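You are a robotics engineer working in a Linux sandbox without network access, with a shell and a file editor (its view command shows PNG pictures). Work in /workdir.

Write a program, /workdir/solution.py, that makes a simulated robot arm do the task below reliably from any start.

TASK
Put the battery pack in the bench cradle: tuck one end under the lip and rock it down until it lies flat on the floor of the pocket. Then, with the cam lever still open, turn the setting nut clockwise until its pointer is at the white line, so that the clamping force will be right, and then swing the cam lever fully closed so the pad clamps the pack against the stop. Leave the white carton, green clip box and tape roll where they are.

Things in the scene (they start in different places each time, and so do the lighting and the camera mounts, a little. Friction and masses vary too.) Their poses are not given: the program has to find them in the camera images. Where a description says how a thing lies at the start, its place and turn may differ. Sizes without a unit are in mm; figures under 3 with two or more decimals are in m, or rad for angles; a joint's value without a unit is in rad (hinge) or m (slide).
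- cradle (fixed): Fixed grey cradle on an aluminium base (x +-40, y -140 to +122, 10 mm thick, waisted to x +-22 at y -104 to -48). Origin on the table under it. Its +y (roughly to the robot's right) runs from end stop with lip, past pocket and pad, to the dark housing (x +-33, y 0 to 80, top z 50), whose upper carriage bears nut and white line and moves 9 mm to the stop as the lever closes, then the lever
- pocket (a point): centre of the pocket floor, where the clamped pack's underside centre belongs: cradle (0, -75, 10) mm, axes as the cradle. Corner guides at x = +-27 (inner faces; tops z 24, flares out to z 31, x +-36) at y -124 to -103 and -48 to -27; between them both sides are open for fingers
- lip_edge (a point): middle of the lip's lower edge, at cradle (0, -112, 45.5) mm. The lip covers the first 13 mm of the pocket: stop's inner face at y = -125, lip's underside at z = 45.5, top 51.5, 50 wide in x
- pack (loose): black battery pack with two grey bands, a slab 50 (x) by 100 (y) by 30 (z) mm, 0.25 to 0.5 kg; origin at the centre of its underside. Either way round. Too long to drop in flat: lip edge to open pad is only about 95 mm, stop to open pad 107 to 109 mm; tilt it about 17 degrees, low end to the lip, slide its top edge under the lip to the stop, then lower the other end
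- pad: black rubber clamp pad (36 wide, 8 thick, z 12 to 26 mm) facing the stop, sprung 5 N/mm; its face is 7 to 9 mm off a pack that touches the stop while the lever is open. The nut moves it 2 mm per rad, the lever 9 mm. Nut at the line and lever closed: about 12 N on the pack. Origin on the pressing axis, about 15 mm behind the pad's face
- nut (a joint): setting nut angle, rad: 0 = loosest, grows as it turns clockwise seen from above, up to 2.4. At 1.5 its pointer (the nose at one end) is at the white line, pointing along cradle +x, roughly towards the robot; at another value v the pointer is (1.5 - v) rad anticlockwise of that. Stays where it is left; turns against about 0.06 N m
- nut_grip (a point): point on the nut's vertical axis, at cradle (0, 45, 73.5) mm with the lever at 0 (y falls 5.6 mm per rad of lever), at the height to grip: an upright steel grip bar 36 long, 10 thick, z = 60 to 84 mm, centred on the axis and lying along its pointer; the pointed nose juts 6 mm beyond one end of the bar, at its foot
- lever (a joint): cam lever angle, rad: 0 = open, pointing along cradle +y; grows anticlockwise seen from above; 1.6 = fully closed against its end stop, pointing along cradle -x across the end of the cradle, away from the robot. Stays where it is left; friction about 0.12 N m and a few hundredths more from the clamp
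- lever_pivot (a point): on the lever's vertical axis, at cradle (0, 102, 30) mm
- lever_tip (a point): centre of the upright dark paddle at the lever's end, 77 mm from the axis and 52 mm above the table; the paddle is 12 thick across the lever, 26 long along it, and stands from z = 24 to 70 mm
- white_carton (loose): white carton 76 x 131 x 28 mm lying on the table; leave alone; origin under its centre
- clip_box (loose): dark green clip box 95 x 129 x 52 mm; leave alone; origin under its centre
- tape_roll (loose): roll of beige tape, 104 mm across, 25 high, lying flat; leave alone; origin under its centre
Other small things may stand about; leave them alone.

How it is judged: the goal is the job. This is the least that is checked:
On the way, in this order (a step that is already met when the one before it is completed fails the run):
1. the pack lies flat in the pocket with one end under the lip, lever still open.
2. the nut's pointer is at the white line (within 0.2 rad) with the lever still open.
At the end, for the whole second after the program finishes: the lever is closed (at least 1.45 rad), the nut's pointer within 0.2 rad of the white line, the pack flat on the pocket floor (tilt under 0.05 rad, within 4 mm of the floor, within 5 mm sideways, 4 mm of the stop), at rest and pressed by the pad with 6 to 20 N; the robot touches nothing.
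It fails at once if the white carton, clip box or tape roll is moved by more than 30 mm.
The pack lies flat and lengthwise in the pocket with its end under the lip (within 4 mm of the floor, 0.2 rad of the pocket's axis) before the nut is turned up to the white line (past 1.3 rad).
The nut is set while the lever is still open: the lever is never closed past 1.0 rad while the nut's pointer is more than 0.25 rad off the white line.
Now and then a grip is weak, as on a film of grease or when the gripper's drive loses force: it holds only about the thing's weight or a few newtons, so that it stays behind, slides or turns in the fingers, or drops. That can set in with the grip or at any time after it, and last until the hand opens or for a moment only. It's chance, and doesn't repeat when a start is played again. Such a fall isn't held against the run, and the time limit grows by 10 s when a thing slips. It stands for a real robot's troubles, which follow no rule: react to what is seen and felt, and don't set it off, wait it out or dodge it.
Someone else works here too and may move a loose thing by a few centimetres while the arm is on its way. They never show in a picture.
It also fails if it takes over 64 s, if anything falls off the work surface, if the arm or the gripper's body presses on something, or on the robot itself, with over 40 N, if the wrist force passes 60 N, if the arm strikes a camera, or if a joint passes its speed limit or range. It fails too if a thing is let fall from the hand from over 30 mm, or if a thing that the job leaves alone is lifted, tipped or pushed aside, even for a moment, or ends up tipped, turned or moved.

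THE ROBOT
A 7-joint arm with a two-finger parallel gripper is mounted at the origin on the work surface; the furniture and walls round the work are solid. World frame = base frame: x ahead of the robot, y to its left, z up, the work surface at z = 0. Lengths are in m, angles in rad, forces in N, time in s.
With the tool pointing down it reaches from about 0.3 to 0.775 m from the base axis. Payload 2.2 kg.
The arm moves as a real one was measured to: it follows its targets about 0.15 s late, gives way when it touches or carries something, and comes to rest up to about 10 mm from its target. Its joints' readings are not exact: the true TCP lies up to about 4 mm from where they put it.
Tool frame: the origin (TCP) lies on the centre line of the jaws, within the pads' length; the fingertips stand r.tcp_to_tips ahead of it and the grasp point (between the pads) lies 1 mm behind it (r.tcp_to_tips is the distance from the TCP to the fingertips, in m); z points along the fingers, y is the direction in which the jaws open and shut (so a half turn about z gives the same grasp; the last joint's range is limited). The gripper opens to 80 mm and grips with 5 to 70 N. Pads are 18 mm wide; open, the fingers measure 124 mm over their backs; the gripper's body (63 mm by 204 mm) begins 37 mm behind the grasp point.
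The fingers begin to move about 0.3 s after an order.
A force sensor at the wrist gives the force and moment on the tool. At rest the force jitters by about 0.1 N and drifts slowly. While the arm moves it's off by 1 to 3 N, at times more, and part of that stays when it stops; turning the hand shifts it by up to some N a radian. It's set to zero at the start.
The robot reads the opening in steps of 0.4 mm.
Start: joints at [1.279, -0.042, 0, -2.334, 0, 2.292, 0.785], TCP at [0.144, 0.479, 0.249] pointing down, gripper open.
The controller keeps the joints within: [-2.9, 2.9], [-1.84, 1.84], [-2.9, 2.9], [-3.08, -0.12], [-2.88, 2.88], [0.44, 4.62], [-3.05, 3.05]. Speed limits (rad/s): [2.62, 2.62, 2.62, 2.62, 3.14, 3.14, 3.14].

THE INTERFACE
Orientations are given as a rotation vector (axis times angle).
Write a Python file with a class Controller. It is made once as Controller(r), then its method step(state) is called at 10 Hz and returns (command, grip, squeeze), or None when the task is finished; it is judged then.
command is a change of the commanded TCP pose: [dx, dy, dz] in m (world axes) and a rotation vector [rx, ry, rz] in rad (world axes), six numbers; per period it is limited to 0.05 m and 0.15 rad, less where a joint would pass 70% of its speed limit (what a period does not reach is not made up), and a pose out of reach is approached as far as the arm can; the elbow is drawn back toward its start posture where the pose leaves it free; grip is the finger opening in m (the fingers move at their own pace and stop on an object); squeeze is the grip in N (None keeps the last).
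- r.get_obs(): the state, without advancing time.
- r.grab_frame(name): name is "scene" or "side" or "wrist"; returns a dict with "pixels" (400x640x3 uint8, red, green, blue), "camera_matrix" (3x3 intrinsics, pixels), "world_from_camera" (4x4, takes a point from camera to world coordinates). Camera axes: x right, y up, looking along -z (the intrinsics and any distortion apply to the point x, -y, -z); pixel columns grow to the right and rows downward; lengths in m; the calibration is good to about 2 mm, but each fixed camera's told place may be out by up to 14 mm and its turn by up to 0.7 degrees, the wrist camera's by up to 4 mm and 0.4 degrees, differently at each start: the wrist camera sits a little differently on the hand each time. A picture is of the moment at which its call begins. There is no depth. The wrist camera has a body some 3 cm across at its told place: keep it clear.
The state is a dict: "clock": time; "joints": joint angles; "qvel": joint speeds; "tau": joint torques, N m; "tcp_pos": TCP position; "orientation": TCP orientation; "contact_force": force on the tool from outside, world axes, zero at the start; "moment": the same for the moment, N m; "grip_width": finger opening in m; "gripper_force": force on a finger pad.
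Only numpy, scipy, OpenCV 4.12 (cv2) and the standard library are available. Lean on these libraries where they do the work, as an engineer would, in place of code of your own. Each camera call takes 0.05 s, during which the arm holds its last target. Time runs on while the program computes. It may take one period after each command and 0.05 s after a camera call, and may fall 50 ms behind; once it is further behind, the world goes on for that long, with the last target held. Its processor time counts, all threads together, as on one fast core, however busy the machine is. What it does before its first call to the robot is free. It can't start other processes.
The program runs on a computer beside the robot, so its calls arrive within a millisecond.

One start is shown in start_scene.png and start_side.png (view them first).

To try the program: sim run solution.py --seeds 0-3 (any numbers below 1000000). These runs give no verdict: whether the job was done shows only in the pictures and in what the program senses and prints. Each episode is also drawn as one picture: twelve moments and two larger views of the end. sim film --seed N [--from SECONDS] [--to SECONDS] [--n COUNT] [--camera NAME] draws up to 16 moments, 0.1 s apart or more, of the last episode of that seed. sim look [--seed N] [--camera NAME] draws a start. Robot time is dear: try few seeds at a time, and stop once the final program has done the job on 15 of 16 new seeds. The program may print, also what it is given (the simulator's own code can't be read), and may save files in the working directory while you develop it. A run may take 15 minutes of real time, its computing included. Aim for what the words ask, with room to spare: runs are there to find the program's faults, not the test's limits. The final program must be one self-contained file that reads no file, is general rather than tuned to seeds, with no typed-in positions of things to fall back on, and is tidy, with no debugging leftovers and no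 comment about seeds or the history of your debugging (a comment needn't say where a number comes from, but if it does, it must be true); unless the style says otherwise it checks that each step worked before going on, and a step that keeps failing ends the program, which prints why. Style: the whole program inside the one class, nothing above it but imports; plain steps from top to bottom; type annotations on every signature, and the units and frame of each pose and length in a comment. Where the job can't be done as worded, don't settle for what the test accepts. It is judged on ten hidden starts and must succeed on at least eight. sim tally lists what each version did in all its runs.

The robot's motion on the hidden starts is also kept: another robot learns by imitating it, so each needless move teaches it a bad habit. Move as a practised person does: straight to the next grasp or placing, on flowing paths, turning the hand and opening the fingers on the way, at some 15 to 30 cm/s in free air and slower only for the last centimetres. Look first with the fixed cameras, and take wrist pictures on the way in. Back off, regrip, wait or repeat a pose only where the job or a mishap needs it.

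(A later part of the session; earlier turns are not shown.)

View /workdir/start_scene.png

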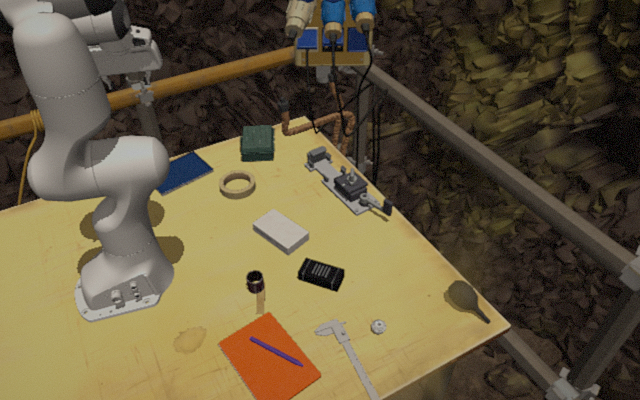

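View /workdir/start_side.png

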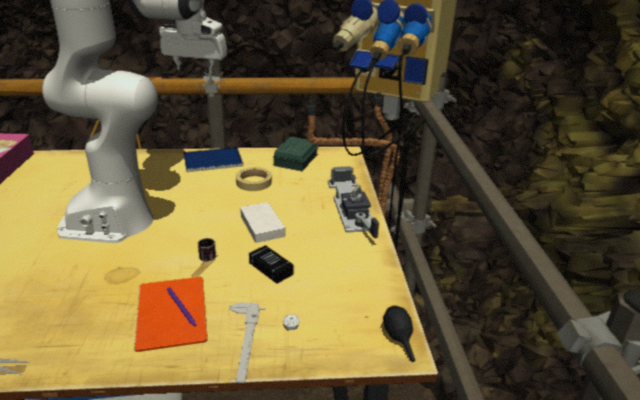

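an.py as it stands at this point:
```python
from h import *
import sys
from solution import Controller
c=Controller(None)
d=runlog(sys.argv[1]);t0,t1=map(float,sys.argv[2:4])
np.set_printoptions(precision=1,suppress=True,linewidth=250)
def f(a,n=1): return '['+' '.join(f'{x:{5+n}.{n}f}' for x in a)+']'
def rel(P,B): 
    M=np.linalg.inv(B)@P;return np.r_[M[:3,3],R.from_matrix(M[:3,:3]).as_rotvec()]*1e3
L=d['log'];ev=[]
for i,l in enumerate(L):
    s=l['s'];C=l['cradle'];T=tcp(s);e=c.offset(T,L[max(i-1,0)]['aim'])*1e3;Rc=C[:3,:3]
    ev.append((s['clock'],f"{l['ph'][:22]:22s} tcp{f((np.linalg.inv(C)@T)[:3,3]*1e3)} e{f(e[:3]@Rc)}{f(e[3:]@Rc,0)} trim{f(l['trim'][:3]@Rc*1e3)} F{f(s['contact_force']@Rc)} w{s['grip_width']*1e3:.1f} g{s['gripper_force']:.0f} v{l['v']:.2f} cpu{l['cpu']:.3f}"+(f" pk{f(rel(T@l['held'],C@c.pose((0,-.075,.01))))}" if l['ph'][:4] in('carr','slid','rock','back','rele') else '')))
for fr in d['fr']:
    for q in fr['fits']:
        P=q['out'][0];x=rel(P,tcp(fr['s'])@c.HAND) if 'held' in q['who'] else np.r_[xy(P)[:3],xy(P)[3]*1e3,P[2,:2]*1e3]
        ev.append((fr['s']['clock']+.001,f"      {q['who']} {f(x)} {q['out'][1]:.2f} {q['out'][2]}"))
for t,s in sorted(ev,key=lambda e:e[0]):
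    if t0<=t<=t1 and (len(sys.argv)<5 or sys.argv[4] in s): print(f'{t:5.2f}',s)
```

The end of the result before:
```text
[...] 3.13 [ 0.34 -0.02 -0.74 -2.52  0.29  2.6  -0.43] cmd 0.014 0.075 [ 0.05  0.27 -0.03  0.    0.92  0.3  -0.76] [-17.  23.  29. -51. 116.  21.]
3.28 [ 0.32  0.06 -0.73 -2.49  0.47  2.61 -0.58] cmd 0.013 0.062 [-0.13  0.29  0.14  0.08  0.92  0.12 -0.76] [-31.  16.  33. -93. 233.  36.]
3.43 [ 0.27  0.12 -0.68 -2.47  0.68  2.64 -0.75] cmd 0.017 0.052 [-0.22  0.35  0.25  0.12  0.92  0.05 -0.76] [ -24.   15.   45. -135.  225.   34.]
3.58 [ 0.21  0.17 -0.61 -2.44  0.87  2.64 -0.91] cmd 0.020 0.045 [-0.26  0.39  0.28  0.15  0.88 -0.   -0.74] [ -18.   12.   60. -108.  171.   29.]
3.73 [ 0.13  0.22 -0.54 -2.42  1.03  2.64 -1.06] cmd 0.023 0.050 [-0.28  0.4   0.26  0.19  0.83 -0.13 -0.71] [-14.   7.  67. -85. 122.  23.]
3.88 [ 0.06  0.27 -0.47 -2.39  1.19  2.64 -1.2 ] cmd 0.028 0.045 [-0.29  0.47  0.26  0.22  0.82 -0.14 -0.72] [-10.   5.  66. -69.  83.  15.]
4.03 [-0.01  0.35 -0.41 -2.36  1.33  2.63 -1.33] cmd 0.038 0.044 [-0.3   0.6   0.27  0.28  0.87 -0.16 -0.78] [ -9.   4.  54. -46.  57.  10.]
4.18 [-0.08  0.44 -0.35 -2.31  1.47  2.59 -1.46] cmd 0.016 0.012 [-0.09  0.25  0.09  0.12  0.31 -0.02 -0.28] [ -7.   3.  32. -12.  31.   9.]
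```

```bash
cd /workdir && python3 an.py 11489 3.5 13.2 tcp | cut -c1-230
```

```text
 3.58 pick_pack/travel       tcp[ -41.8  230.4  150.6] e[  19.4   -8.8   59.7][  132  -152    29] trim[  -2.2    1.0   -2.2] F[   0.3    2.4    0.5] w68.0 g0 v0.14 cpu0.037
 3.73 pick_pack/travel       tcp[ -46.8  234.3  137.5] e[  14.5   -4.9   67.0][  103  -108    23] trim[  -3.0    1.3   -3.7] F[   0.4    2.4    1.0] w68.0 g0 v0.12 cpu0.052
 3.88 pick_pack/travel       tcp[ -50.5  236.0  118.8] e[  10.9   -3.0   65.5][   80   -72    15] trim[  -3.7    1.5   -5.6] F[   0.2    1.8    1.4] w68.0 g0 v0.10 cpu0.071
 4.03 pick_pack/travel       tcp[ -52.5  236.5   93.0] e[   9.0   -2.5   54.4][   54   -49    10] trim[  -4.8    1.8   -8.7] F[   1.1    2.3    2.3] w68.0 g0 v0.06 cpu0.051
 4.18 pick_pack/travel       tcp[ -54.4  236.6   61.1] e[   7.3   -2.4   31.9][   17   -29     9] trim[  -6.1    2.2  -12.3] F[  -0.3    0.7    1.6] w68.0 g0 v0.04 cpu0.039
 4.33 pick_pack/travel       tcp[ -56.6  237.0   23.5] e[   5.3   -1.8   -0.4][  -20    -6     7] trim[  -7.1    2.6  -10.4] F[   0.6    2.6   -0.2] w68.0 g0 v0.03 cpu0.007
 4.43 pick_pack/close_finger tcp[ -58.5  238.8   11.7] e[   3.4   -0.0  -10.2][  -30    17     8] trim[  -5.5    2.1   -7.6] F[  15.6   -4.3   25.4] w67.7 g13 v0.00 cpu0.003
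 4.53 pick_pack/close_finger tcp[ -59.4  238.9   11.7] e[   2.4    0.1  -10.3][  -31    32     5] trim[  -4.0    2.0   -5.5] F[  13.5   -1.0   20.0] w68.0 g10 v0.00 cpu0.004
 4.63 pick_pack/close_finger tcp[ -59.6  238.6   11.8] e[   2.2   -0.2  -10.1][  -21    30     2] trim[  -3.4    2.3   -4.5] F[   7.0    2.7   11.2] w68.0 g5 v0.00 cpu0.005
 4.73 pick_pack/close_finger tcp[ -59.6  238.5   11.9] e[   2.2   -0.3  -10.1][  -11    27    -1] trim[  -2.9    2.5   -3.6] F[   5.9    3.1   10.5] w68.0 g5 v0.00 cpu0.004
 4.83 pick_pack/close_finger tcp[ -59.8  238.1   12.0] e[   2.0   -0.7   -9.9][  -11    27    -4] trim[  -2.8    2.7   -3.1] F[   2.6    2.6    7.5] w62.0 g4 v0.00 cpu0.005
 4.93 pick_pack/close_finger tcp[ -60.1  238.1   12.1] e[   1.7   -0.7   -9.8][  -15    28    -8] trim[  -2.7    2.8   -2.8] F[   1.0    2.6    6.5] w52.5 g3 v0.00 cpu0.004
 5.03 carry_pack/travel      tcp[ -60.4  238.5   12.2] e[   1.4   -0.3   -9.8][  -19    30   -11] trim[  -2.5    2.8   -2.3] F[   1.2    1.5    6.6] w49.5 g65 v0.07 cpu0.063 pk[ -70.8  305.7   -9.3   19.5   -9.4 -904.3]
 5.18 carry_pack/travel      tcp[ -60.5  238.5   12.2] e[   1.4   -0.3  -16.7][  -18    29   -11] trim[  -2.3    2.6   -2.0] F[   0.4    2.7    3.2] w49.5 g65 v0.16 cpu0.058 pk[ -70.7  305.8   -9.1   22.1  -10.0 -906.3]
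 5.33 carry_pack/travel      tcp[ -60.5  238.5   12.9] e[   1.3   -0.3  -40.2][  -10    24    -6] trim[  -2.2    2.4   -1.4] F[   0.6    2.0   -3.3] w49.5 g61 v0.18 cpu0.061 pk[ -70.7  305.7   -8.6   29.0   -9.8 -902.4]
 5.48 carry_pack/travel      tcp[ -60.5  239.1   22.7] e[   1.4    0.3  -57.4][   -4    11    -2] trim[  -2.1    2.2   -0.8] F[   1.1    2.1   -5.8] w49.5 g60 v0.22 cpu0.044 pk[ -70.5  306.3    0.8   38.4  -18.2 -900.4]
 5.63 carry_pack/travel      tcp[ -63.3  239.9   49.9] e[   0.3   14.8  -54.4][  -33    25   -56] trim[  -1.9    2.0   -0.2] F[   0.1    0.7   -4.0] w49.5 g60 v0.24 cpu0.075 pk[ -73.3  307.1   27.9   39.4  -16.0 -900.9]
 5.78 carry_pack/travel      tcp[ -65.7  233.8   82.0] e[   1.3   34.7  -30.7][  -74    51  -122] trim[  -1.7    1.8   -0.2] F[   1.7    3.6   -2.1] w49.5 g60 v0.23 cpu0.051 pk[ -75.4  300.8   59.8   56.8   -7.4 -865.3]
 5.93 carry_pack/travel      tcp[ -68.8  213.1  101.5] e[   2.9   39.4  -14.4][  -90    58  -141] trim[  -1.6    1.7   -0.2] F[   2.7    3.1   -0.3] w49.5 g60 v0.23 cpu0.057 pk[ -77.5  279.9   78.6  107.6   -3.8 -778.4]
 6.08 carry_pack/travel      tcp[ -71.7  180.7  106.4] e[   2.9   33.7  -11.6][  -91    51  -141] trim[  -1.4    1.5    0.0] F[   0.0   -0.9   -1.3] w49.5 g60 v0.23 cpu0.048 pk[ -79.1  247.4   82.8  178.1   -7.7 -674.8]
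 6.23 carry_pack/travel      tcp[ -74.5  152.2  105.7] e[   3.2   31.1  -12.3][  -85    47  -143] trim[  -1.3    1.5    0.3] F[  -0.2    0.7   -3.1] w49.5 g60 v0.24 cpu0.055 pk[ -80.6  219.1   81.1  250.4   -7.1 -570.6]
 6.38 carry_pack/travel      tcp[ -77.0  126.3  106.3] e[   2.7   33.1  -11.7][  -81    48  -146] trim[  -1.2    1.4    0.5] F[  -3.2    0.0   -2.3] w49.5 g60 v0.24 cpu0.050 pk[ -81.9  193.5   81.0  316.4   -3.3 -466.2]
 6.53 carry_pack/travel      tcp[ -77.9  100.6  106.8] e[   1.2   36.1  -10.9][  -81    57  -148] trim[  -1.1    1.2    0.6] F[   0.6    0.6   -2.6] w49.5 g60 v0.26 cpu0.076 pk[ -81.7  168.2   81.2  374.2    7.3 -361.2]
 6.68 carry_pack/travel      tcp[ -78.8   71.8  109.8] e[  -5.3   40.3   -7.8][  -72    58  -148] trim[  -1.0    1.1    0.7] F[  -0.8    0.6   -1.3] w49.5 g60 v0.27 cpu0.053 pk[ -81.4  139.8   83.8  423.6   13.5 -248.6]
 6.83 carry_pack/travel      tcp[ -75.9   39.9  111.1] e[ -20.4   40.7   -3.2][  -21    47  -118] trim[  -0.9    1.1    0.8] F[  -1.0   -0.4   -1.2] w49.5 g60 v0.22 cpu0.051 pk[ -77.3  108.3   84.7  461.8   16.5 -138.3]
 6.98 carry_pack/travel      tcp[ -62.3   10.2  105.9] e[ -32.0   28.9   -5.7][   58    23   -47] trim[  -0.8    0.9    1.0] F[  -0.8   -1.7   -3.2] w49.5 g60 v0.18 cpu0.068 pk[ -62.8   78.7   79.4  476.8   12.5  -55.0]
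 7.13 carry_pack/travel      tcp[ -35.8  -13.2   98.9] e[ -26.1   17.6   -5.9][   79    -8   -14] trim[  -0.7    0.8    1.6] F[  -0.1   -1.1   -4.3] w49.5 g60 v0.14 cpu0.071 pk[ -35.6   54.7   72.5  433.7  -10.4  -15.5]
 7.28 carry_pack/travel      tcp[ -14.4  -27.9   95.9] e[ -14.1   10.3    4.8][   31     2    -6] trim[  -0.8    0.8    2.4] F[   1.2   -0.2   -3.1] w49.5 g60 v0.10 cpu0.070 pk[ -14.3   39.0   70.0  372.6    0.8   -5.0]
 7.43 carry_pack/travel      tcp[  -0.2  -34.9   89.0] e[  -0.2    3.3   12.8][   -3     9     2] trim[  -1.0    0.6    2.9] F[   0.0   -1.5   -4.4] w49.5 g60 v0.08 cpu0.049 pk[  -0.2   31.6   63.5  344.2    9.1   -0.3]
 7.58 carry_pack/travel      tcp[   5.2  -38.6   77.6] e[   5.5   -0.3   12.8][   -4     8     6] trim[  -1.8    0.7    3.2] F[  -0.1   -0.5   -3.4] w49.5 g60 v0.06 cpu0.063 pk[   5.3   27.9   51.9  343.5    9.1    4.9]
 7.73 carry_pack/travel      tcp[   3.6  -40.0   61.7] e[   3.9   -1.7    5.8][    4     4     9] trim[  -2.4    1.0    4.2] F[   0.2   -0.6   -3.8] w49.5 g60 v0.05 cpu0.063 pk[   3.8   26.6   35.9  353.3    5.8    8.3]
 7.88 carry_pack/travel      tcp[  -0.3  -39.9   49.4] e[  -0.1   -1.7    0.3][    7     1     7] trim[  -2.4    1.3    6.1] F[   1.1    1.0   -4.4] w49.5 g60 v0.03 cpu0.071 pk[  -0.1   26.8   23.6  357.7    2.3    6.0]
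 8.03 slide_under_lip/travel tcp[  -1.8  -38.4   42.0] e[  -1.6   -0.1   -3.9][    6    -1     3] trim[  -2.3    1.3    6.2] F[   1.7    0.8    2.6] w49.5 g60 v0.04 cpu0.006 pk[  -1.6   28.2   16.2  355.8   -0.8    2.9]
 8.13 slide_under_lip/travel tcp[  -2.4  -38.6   42.1] e[  -2.2    2.9   -2.5][   11    -0     2] trim[  -1.8    1.4    7.1] F[   0.4    0.2   -1.0] w49.5 g60 v0.04 cpu0.008 pk[  -2.2   27.9   16.4  350.3   -0.0    2.3]
 8.23 slide_under_lip/travel tcp[  -1.9  -38.7   42.1] e[  -1.7    6.1   -1.5][   16    -2    -1] trim[  -1.5    1.4    7.7] F[  -0.2   -0.8   -3.3] w49.5 g60 v0.04 cpu0.008 pk[  -1.6   27.8   16.4  343.9   -2.1   -0.3]
 8.33 slide_under_lip/travel tcp[  -0.6  -39.8   42.0] e[  -0.4    8.0   -0.6][   18    -4    -2] trim[  -1.3    0.9    8.1] F[   0.5   -0.4   -3.6] w49.5 g60 v0.04 cpu0.005 pk[  -0.3   26.5   16.4  334.8   -4.3   -1.3]
 8.43 slide_under_lip/travel tcp[   0.7  -43.3   41.7] e[   0.9    7.5   -0.0][   18    -6    -0] trim[  -1.5    0.6    8.3] F[   0.1    0.5   -2.9] w49.5 g60 v0.03 cpu0.006 pk[   1.0   22.9   16.2  324.5   -5.8    0.7]
 8.53 slide_under_lip/travel tcp[   0.6  -45.4   40.9] e[   0.8    8.1   -0.2][   22    -1    -2] trim[  -1.0    1.1    9.1] F[   6.3    7.1    8.1] w49.5 g67 v0.03 cpu0.006 pk[   0.8   20.7   15.4  318.7   -1.6   -2.0]
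 8.63 slide_under_lip/travel tcp[   0.7  -45.7   41.1] e[   0.9   10.4    0.7][   23    -0    -3] trim[  -0.9    1.3    9.2] F[   1.4    5.1    1.2] w49.5 g63 v0.03 cpu0.008 pk[   0.9   20.3   15.7  310.9   -0.5   -3.0]
 8.73 slide_under_lip/travel tcp[   0.8  -48.2   42.0] e[   1.0   10.3    2.1][   22     0    -2] trim[  -1.1    0.1    8.9] F[  -0.4    0.8   -3.5] w49.5 g60 v0.03 cpu0.008 pk[   1.0   17.6   16.7  301.0   -0.0   -2.3]
 8.83 slide_under_lip/travel tcp[   1.8  -53.4   41.5] e[   2.0    7.3    2.0][   19    -2     0] trim[  -1.6   -0.5    8.5] F[  -0.5   -0.2   -4.3] w49.5 g60 v0.03 cpu0.007 pk[   2.0   12.2   16.3  290.2   -2.5    0.5]
 8.93 rock_down/travel       tcp[   1.5  -58.4   38.9] e[   1.7    2.8   -0.5][    9    -7     2] trim[  -1.8   -0.6    8.4] F[  -0.9    0.3   -3.7] w49.5 g60 v0.05 cpu0.007 pk[   1.8    7.1   13.8  279.4   -6.3    2.7]
 9.03 rock_down/travel       tcp[   0.9  -58.9   37.2] e[   1.1    2.2   -0.5][   31    -5     5] trim[  -1.6   -0.4    8.5] F[   2.7    4.5    2.9] w49.5 g60 v0.05 cpu0.007 pk[   1.3    6.5   12.1  274.4   -4.6    5.4]
 9.13 rock_down/travel       tcp[   1.0  -58.8   37.1] e[   1.2    2.3    1.2][   43    -4     4] trim[  -1.8   -0.8    8.5] F[   0.1    2.2   -2.4] w49.5 g60 v0.05 cpu0.006 pk[   1.3    6.4   12.2  260.9   -3.6    4.2]
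 9.23 rock_down/travel       tcp[   0.9  -58.7   35.5] e[   1.1    2.4    1.2][   48    -5     2] trim[  -1.7   -0.7    8.3] F[   0.6    0.4    0.5] w49.5 g60 v0.05 cpu0.005 pk[   1.1    6.1   10.8  239.4   -4.4    2.2]
 9.33 rock_down/travel       tcp[   0.1  -58.9   34.1] e[   0.3    2.3    1.4][   50    -3     1] trim[  -1.7   -0.7    8.1] F[   0.4    1.1    0.7] w49.5 g60 v0.05 cpu0.005 pk[   0.4    5.6    9.6  215.6   -3.4    1.0]
 9.43 rock_down/travel       tcp[  -0.4  -59.0   32.5] e[  -0.2    2.3    1.5][   52    -2    -0] trim[  -1.6   -0.7    7.9] F[   0.2    1.1    1.2] w49.5 g60 v0.05 cpu0.005 pk[  -0.1    5.2    8.3  190.9   -2.2    0.0]
 9.53 rock_down/travel       tcp[  -0.6  -58.9   30.9] e[  -0.4    2.7    1.5][   52    -2    -0] trim[  -1.5   -0.6    7.9] F[   1.0    1.1    2.2] w49.5 g60 v0.05 cpu0.006 pk[  -0.4    4.9    7.0  164.9   -1.9   -0.3]
 9.63 rock_down/travel       tcp[  -0.7  -58.8   29.2] e[  -0.5    3.1    1.4][   52    -2    -0] trim[  -1.5   -0.6    7.7] F[   0.2    0.8    1.5] w49.5 g60 v0.05 cpu0.006 pk[  -0.5    4.6    5.6  138.4   -2.0   -0.2]
 9.73 rock_down/travel       tcp[  -0.9  -59.1   27.7] e[  -0.7    3.2    1.6][   51    -2    -0] trim[  -1.4   -0.6    7.7] F[   0.8   -0.3    2.5] w49.5 g61 v0.05 cpu0.006 pk[  -0.6    4.0    4.4  111.4   -2.0    0.0]
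 9.83 rock_down/travel       tcp[  -0.9  -60.3   26.2] e[  -0.7    2.4    1.6][   50    -2     1] trim[  -1.4   -0.5    7.7] F[   0.2    1.0    2.3] w49.5 g61 v0.04 cpu0.005 pk[  -0.7    2.5    3.2   84.6   -2.1    0.6]
 9.93 rock_down/travel       tcp[  -1.0  -60.6   25.3] e[  -0.8    2.4    2.1][   47    -1     1] trim[  -1.2   -0.5    8.3] F[   1.9    0.6    7.2] w49.5 g64 v0.03 cpu0.007 pk[  -0.8    1.8    2.6   59.2   -1.1    0.7]
10.03 rock_down/wait_for/hol tcp[  -1.1  -61.0   25.3] e[  -0.9    2.2    2.9][   35    -0     0] trim[  -1.2   -0.4    9.1] F[   0.8    0.8    6.5] w49.5 g63 v0.00 cpu0.003 pk[  -0.9    1.1    2.9   35.2   -0.5    0.2]
10.13 release_pack/open_fing tcp[  -1.1  -61.3   25.1] e[  -0.9    1.9    2.7][   17     0    -0] trim[  -1.0   -0.4    9.8] F[   1.7    0.1    5.9] w49.5 g63 v0.00 cpu0.004 pk[  -1.0    0.6    3.0   16.8    0.2   -0.1]
10.23 release_pack/open_fing tcp[  -1.1  -61.5   25.2] e[  -0.9    1.7    2.9][    8     1     0] trim[  -1.0   -0.4   10.4] F[   0.8    0.0    4.7] w49.5 g62 v0.00 cpu0.005 pk[  -0.9    0.3    3.2    8.5    0.8    0.1]
10.33 release_pack/open_fing tcp[  -1.1  -61.5   25.3] e[  -0.9    1.6    3.0][    8     1     1] trim[  -0.9   -0.3   10.8] F[   1.1    2.5    3.1] w49.5 g62 v0.00 cpu0.003 pk[  -0.9    0.2    3.3    8.1    1.5    0.9]
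10.43 release_pack/open_fing tcp[  -1.1  -61.5   25.3] e[  -0.9    1.6    2.9][    8     1     1] trim[   0.0    0.0    0.0] F[   1.1    1.9    3.2] w49.5 g62 v0.00 cpu0.004 pk[  -0.9    0.2    3.3    8.1    1.5    1.0]
10.53 leave_pack/travel      tcp[  -1.4  -62.8   25.9] e[  -1.2    0.4    3.5][    6     3     4] trim[   0.2   -0.0   -0.4] F[   0.2   -0.5    1.1] w55.9 g0 v0.07 cpu0.007
10.63 leave_pack/travel      tcp[   1.2  -63.4   22.5] e[   1.4   -0.2   -6.9][    4    -2     8] trim[   0.1   -0.0   -0.4] F[  -0.1   -1.3   -0.1] w65.0 g0 v0.14 cpu0.006
10.73 leave_pack/travel      tcp[   5.3  -63.6   17.0] e[   5.6   -0.4  -26.4][    1   -12    12] trim[   0.1   -0.0   -0.2] F[   0.6   -0.1   11.0] w67.7 g0 v0.17 cpu0.006
10.83 leave_pack/travel      tcp[   4.6  -63.0   18.9] e[   4.8    0.1  -41.4][    3   -11     8] trim[  -0.1   -0.0    0.1] F[   0.1   -0.8   -1.5] w68.0 g0 v0.19 cpu0.006
10.93 leave_pack/travel      tcp[   2.6  -62.9   27.6] e[   2.8    0.3  -51.4][    2   -11    -1] trim[  -0.1   -0.0    0.5] F[  -0.3    0.1   -1.2] w68.0 g0 v0.22 cpu0.007
11.03 leave_pack/travel      tcp[  -0.7  -63.8   45.0] e[  -0.5   -3.4  -54.9][  -19    -3     4] trim[  -0.1   -0.0    0.8] F[   0.5   -0.8   -0.9] w68.0 g0 v0.25 cpu0.006
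11.13 leave_pack/travel      tcp[  -3.1  -63.8   67.4] e[  -2.9  -17.4  -46.8][  -92    12    41] trim[  -0.1   -0.0    1.0] F[   0.4    1.3   -0.6] w68.0 g0 v0.26 cpu0.006
11.23 leave_pack/travel      tcp[  -3.2  -58.9   88.7] e[  -3.1  -29.6  -31.5][ -145    21    75] trim[   0.0   -0.0    1.2] F[   0.6   -2.1    1.7] w68.0 g0 v0.20 cpu0.037
11.38 leave_pack/travel      tcp[   1.1  -45.4  110.9] e[   0.8  -36.0  -12.1][ -147    20    90] trim[  -0.0    0.3    1.4] F[   0.2   -1.3    0.8] w68.0 g0 v0.17 cpu0.055
11.53 leave_pack/travel      tcp[   5.6  -25.4  115.8] e[   5.6  -33.5   -7.2][ -131     9    85] trim[  -0.2    0.7    1.6] F[  -1.1    0.7    1.8] w68.0 g0 v0.15 cpu0.065
11.68 leave_pack/travel      tcp[   5.2   -3.8  112.8] e[   5.1  -27.7   -9.6][ -118     4    72] trim[  -0.5    1.0    1.9] F[  -0.7   -0.1   -0.9] w68.0 g0 v0.14 cpu0.049
11.83 leave_pack/travel      tcp[   3.0   13.1  110.9] e[   3.2  -24.6  -10.0][ -113     2    62] trim[  -0.6    1.2    2.3] F[  -1.4    0.3    0.6] w62.0 g0 v0.15 cpu0.045
11.98 leave_pack/travel      tcp[   1.0   27.5  109.7] e[   1.1  -16.9    5.3][  -69     5    36] trim[  -0.6    1.7    3.2] F[  -0.3   -0.2    1.1] w47.2 g0 v0.10 cpu0.068
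12.13 leave_pack/travel      tcp[   3.1   38.2  103.1] e[   3.1   -6.2   13.6][  -21    -2    10] trim[  -1.1    2.3    4.0] F[   0.8   -0.2    0.3] w36.7 g0 v0.05 cpu0.046
12.28 leave_pack/travel      tcp[   3.3   42.7   88.4] e[   3.2   -1.8    7.2][  -11    -4     0] trim[  -1.8    2.6    4.9] F[  -0.2    0.0    0.8] w35.9 g0 v0.04 cpu0.056
12.43 leave_pack/travel      tcp[   1.7   43.7   75.3] e[   1.7   -0.8   -0.7][  -10    -7    -3] trim[  -2.1    2.8    6.6] F[  -0.3    1.2    0.1] w35.9 g0 v0.03 cpu0.042
12.58 turn_nut/close_fingers tcp[  -0.0   43.4   68.7] e[  -0.0   -1.1   -6.3][   -9    -8    -2] trim[  -2.1    3.0    8.8] F[  -0.4    0.3   -0.1] w35.9 g0 v0.00 cpu0.005
12.68 turn_nut/close_fingers tcp[  -0.2   43.2   67.8] e[  -0.2   -1.2   -7.2][   -7    -7    -1] trim[  -2.1    3.3   10.7] F[  -0.6    0.6    0.4] w35.9 g0 v0.00 cpu0.009
12.78 turn_nut/close_fingers tcp[  -0.6   42.9   68.4] e[  -0.6   -1.5   -6.6][   -5    -5     0] trim[  -1.9    3.7   12.4] F[   0.1    1.0    0.0] w35.9 g0 v0.00 cpu0.003
12.88 turn_nut/close_fingers tcp[  -1.5   42.8   71.0] e[  -1.5   -1.6   -4.0][   -4    -0     1] trim[  -1.5    4.1   13.4] F[  -0.2    0.1    0.0] w35.9 g0 v0.00 cpu0.003
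12.98 turn_nut/close_fingers tcp[  -1.6   43.3   73.7] e[  -1.6   -1.2   -1.3][   -3     3     1] trim[  -1.1    4.4   13.7] F[  -0.2    0.4    0.0] w29.9 g0 v0.00 cpu0.004
13.08 turn_nut/close_fingers tcp[  -0.8   44.1   75.4] e[  -0.8   -0.4    0.4][   -2     3     0] trim[  -0.9    4.5   13.6] F[  -0.1   -0.2   -0.1] w20.4 g0 v0.00 cpu0.004
13.18 turn_nut/close_fingers tcp[   0.0   44.8   75.9] e[   0.0    0.4    0.9][   -1     2    -1] trim[  -0.9    4.4   13.4] F[   1.4   -0.9    1.7] w10.2 g1 v0.00 cpu0.005
```

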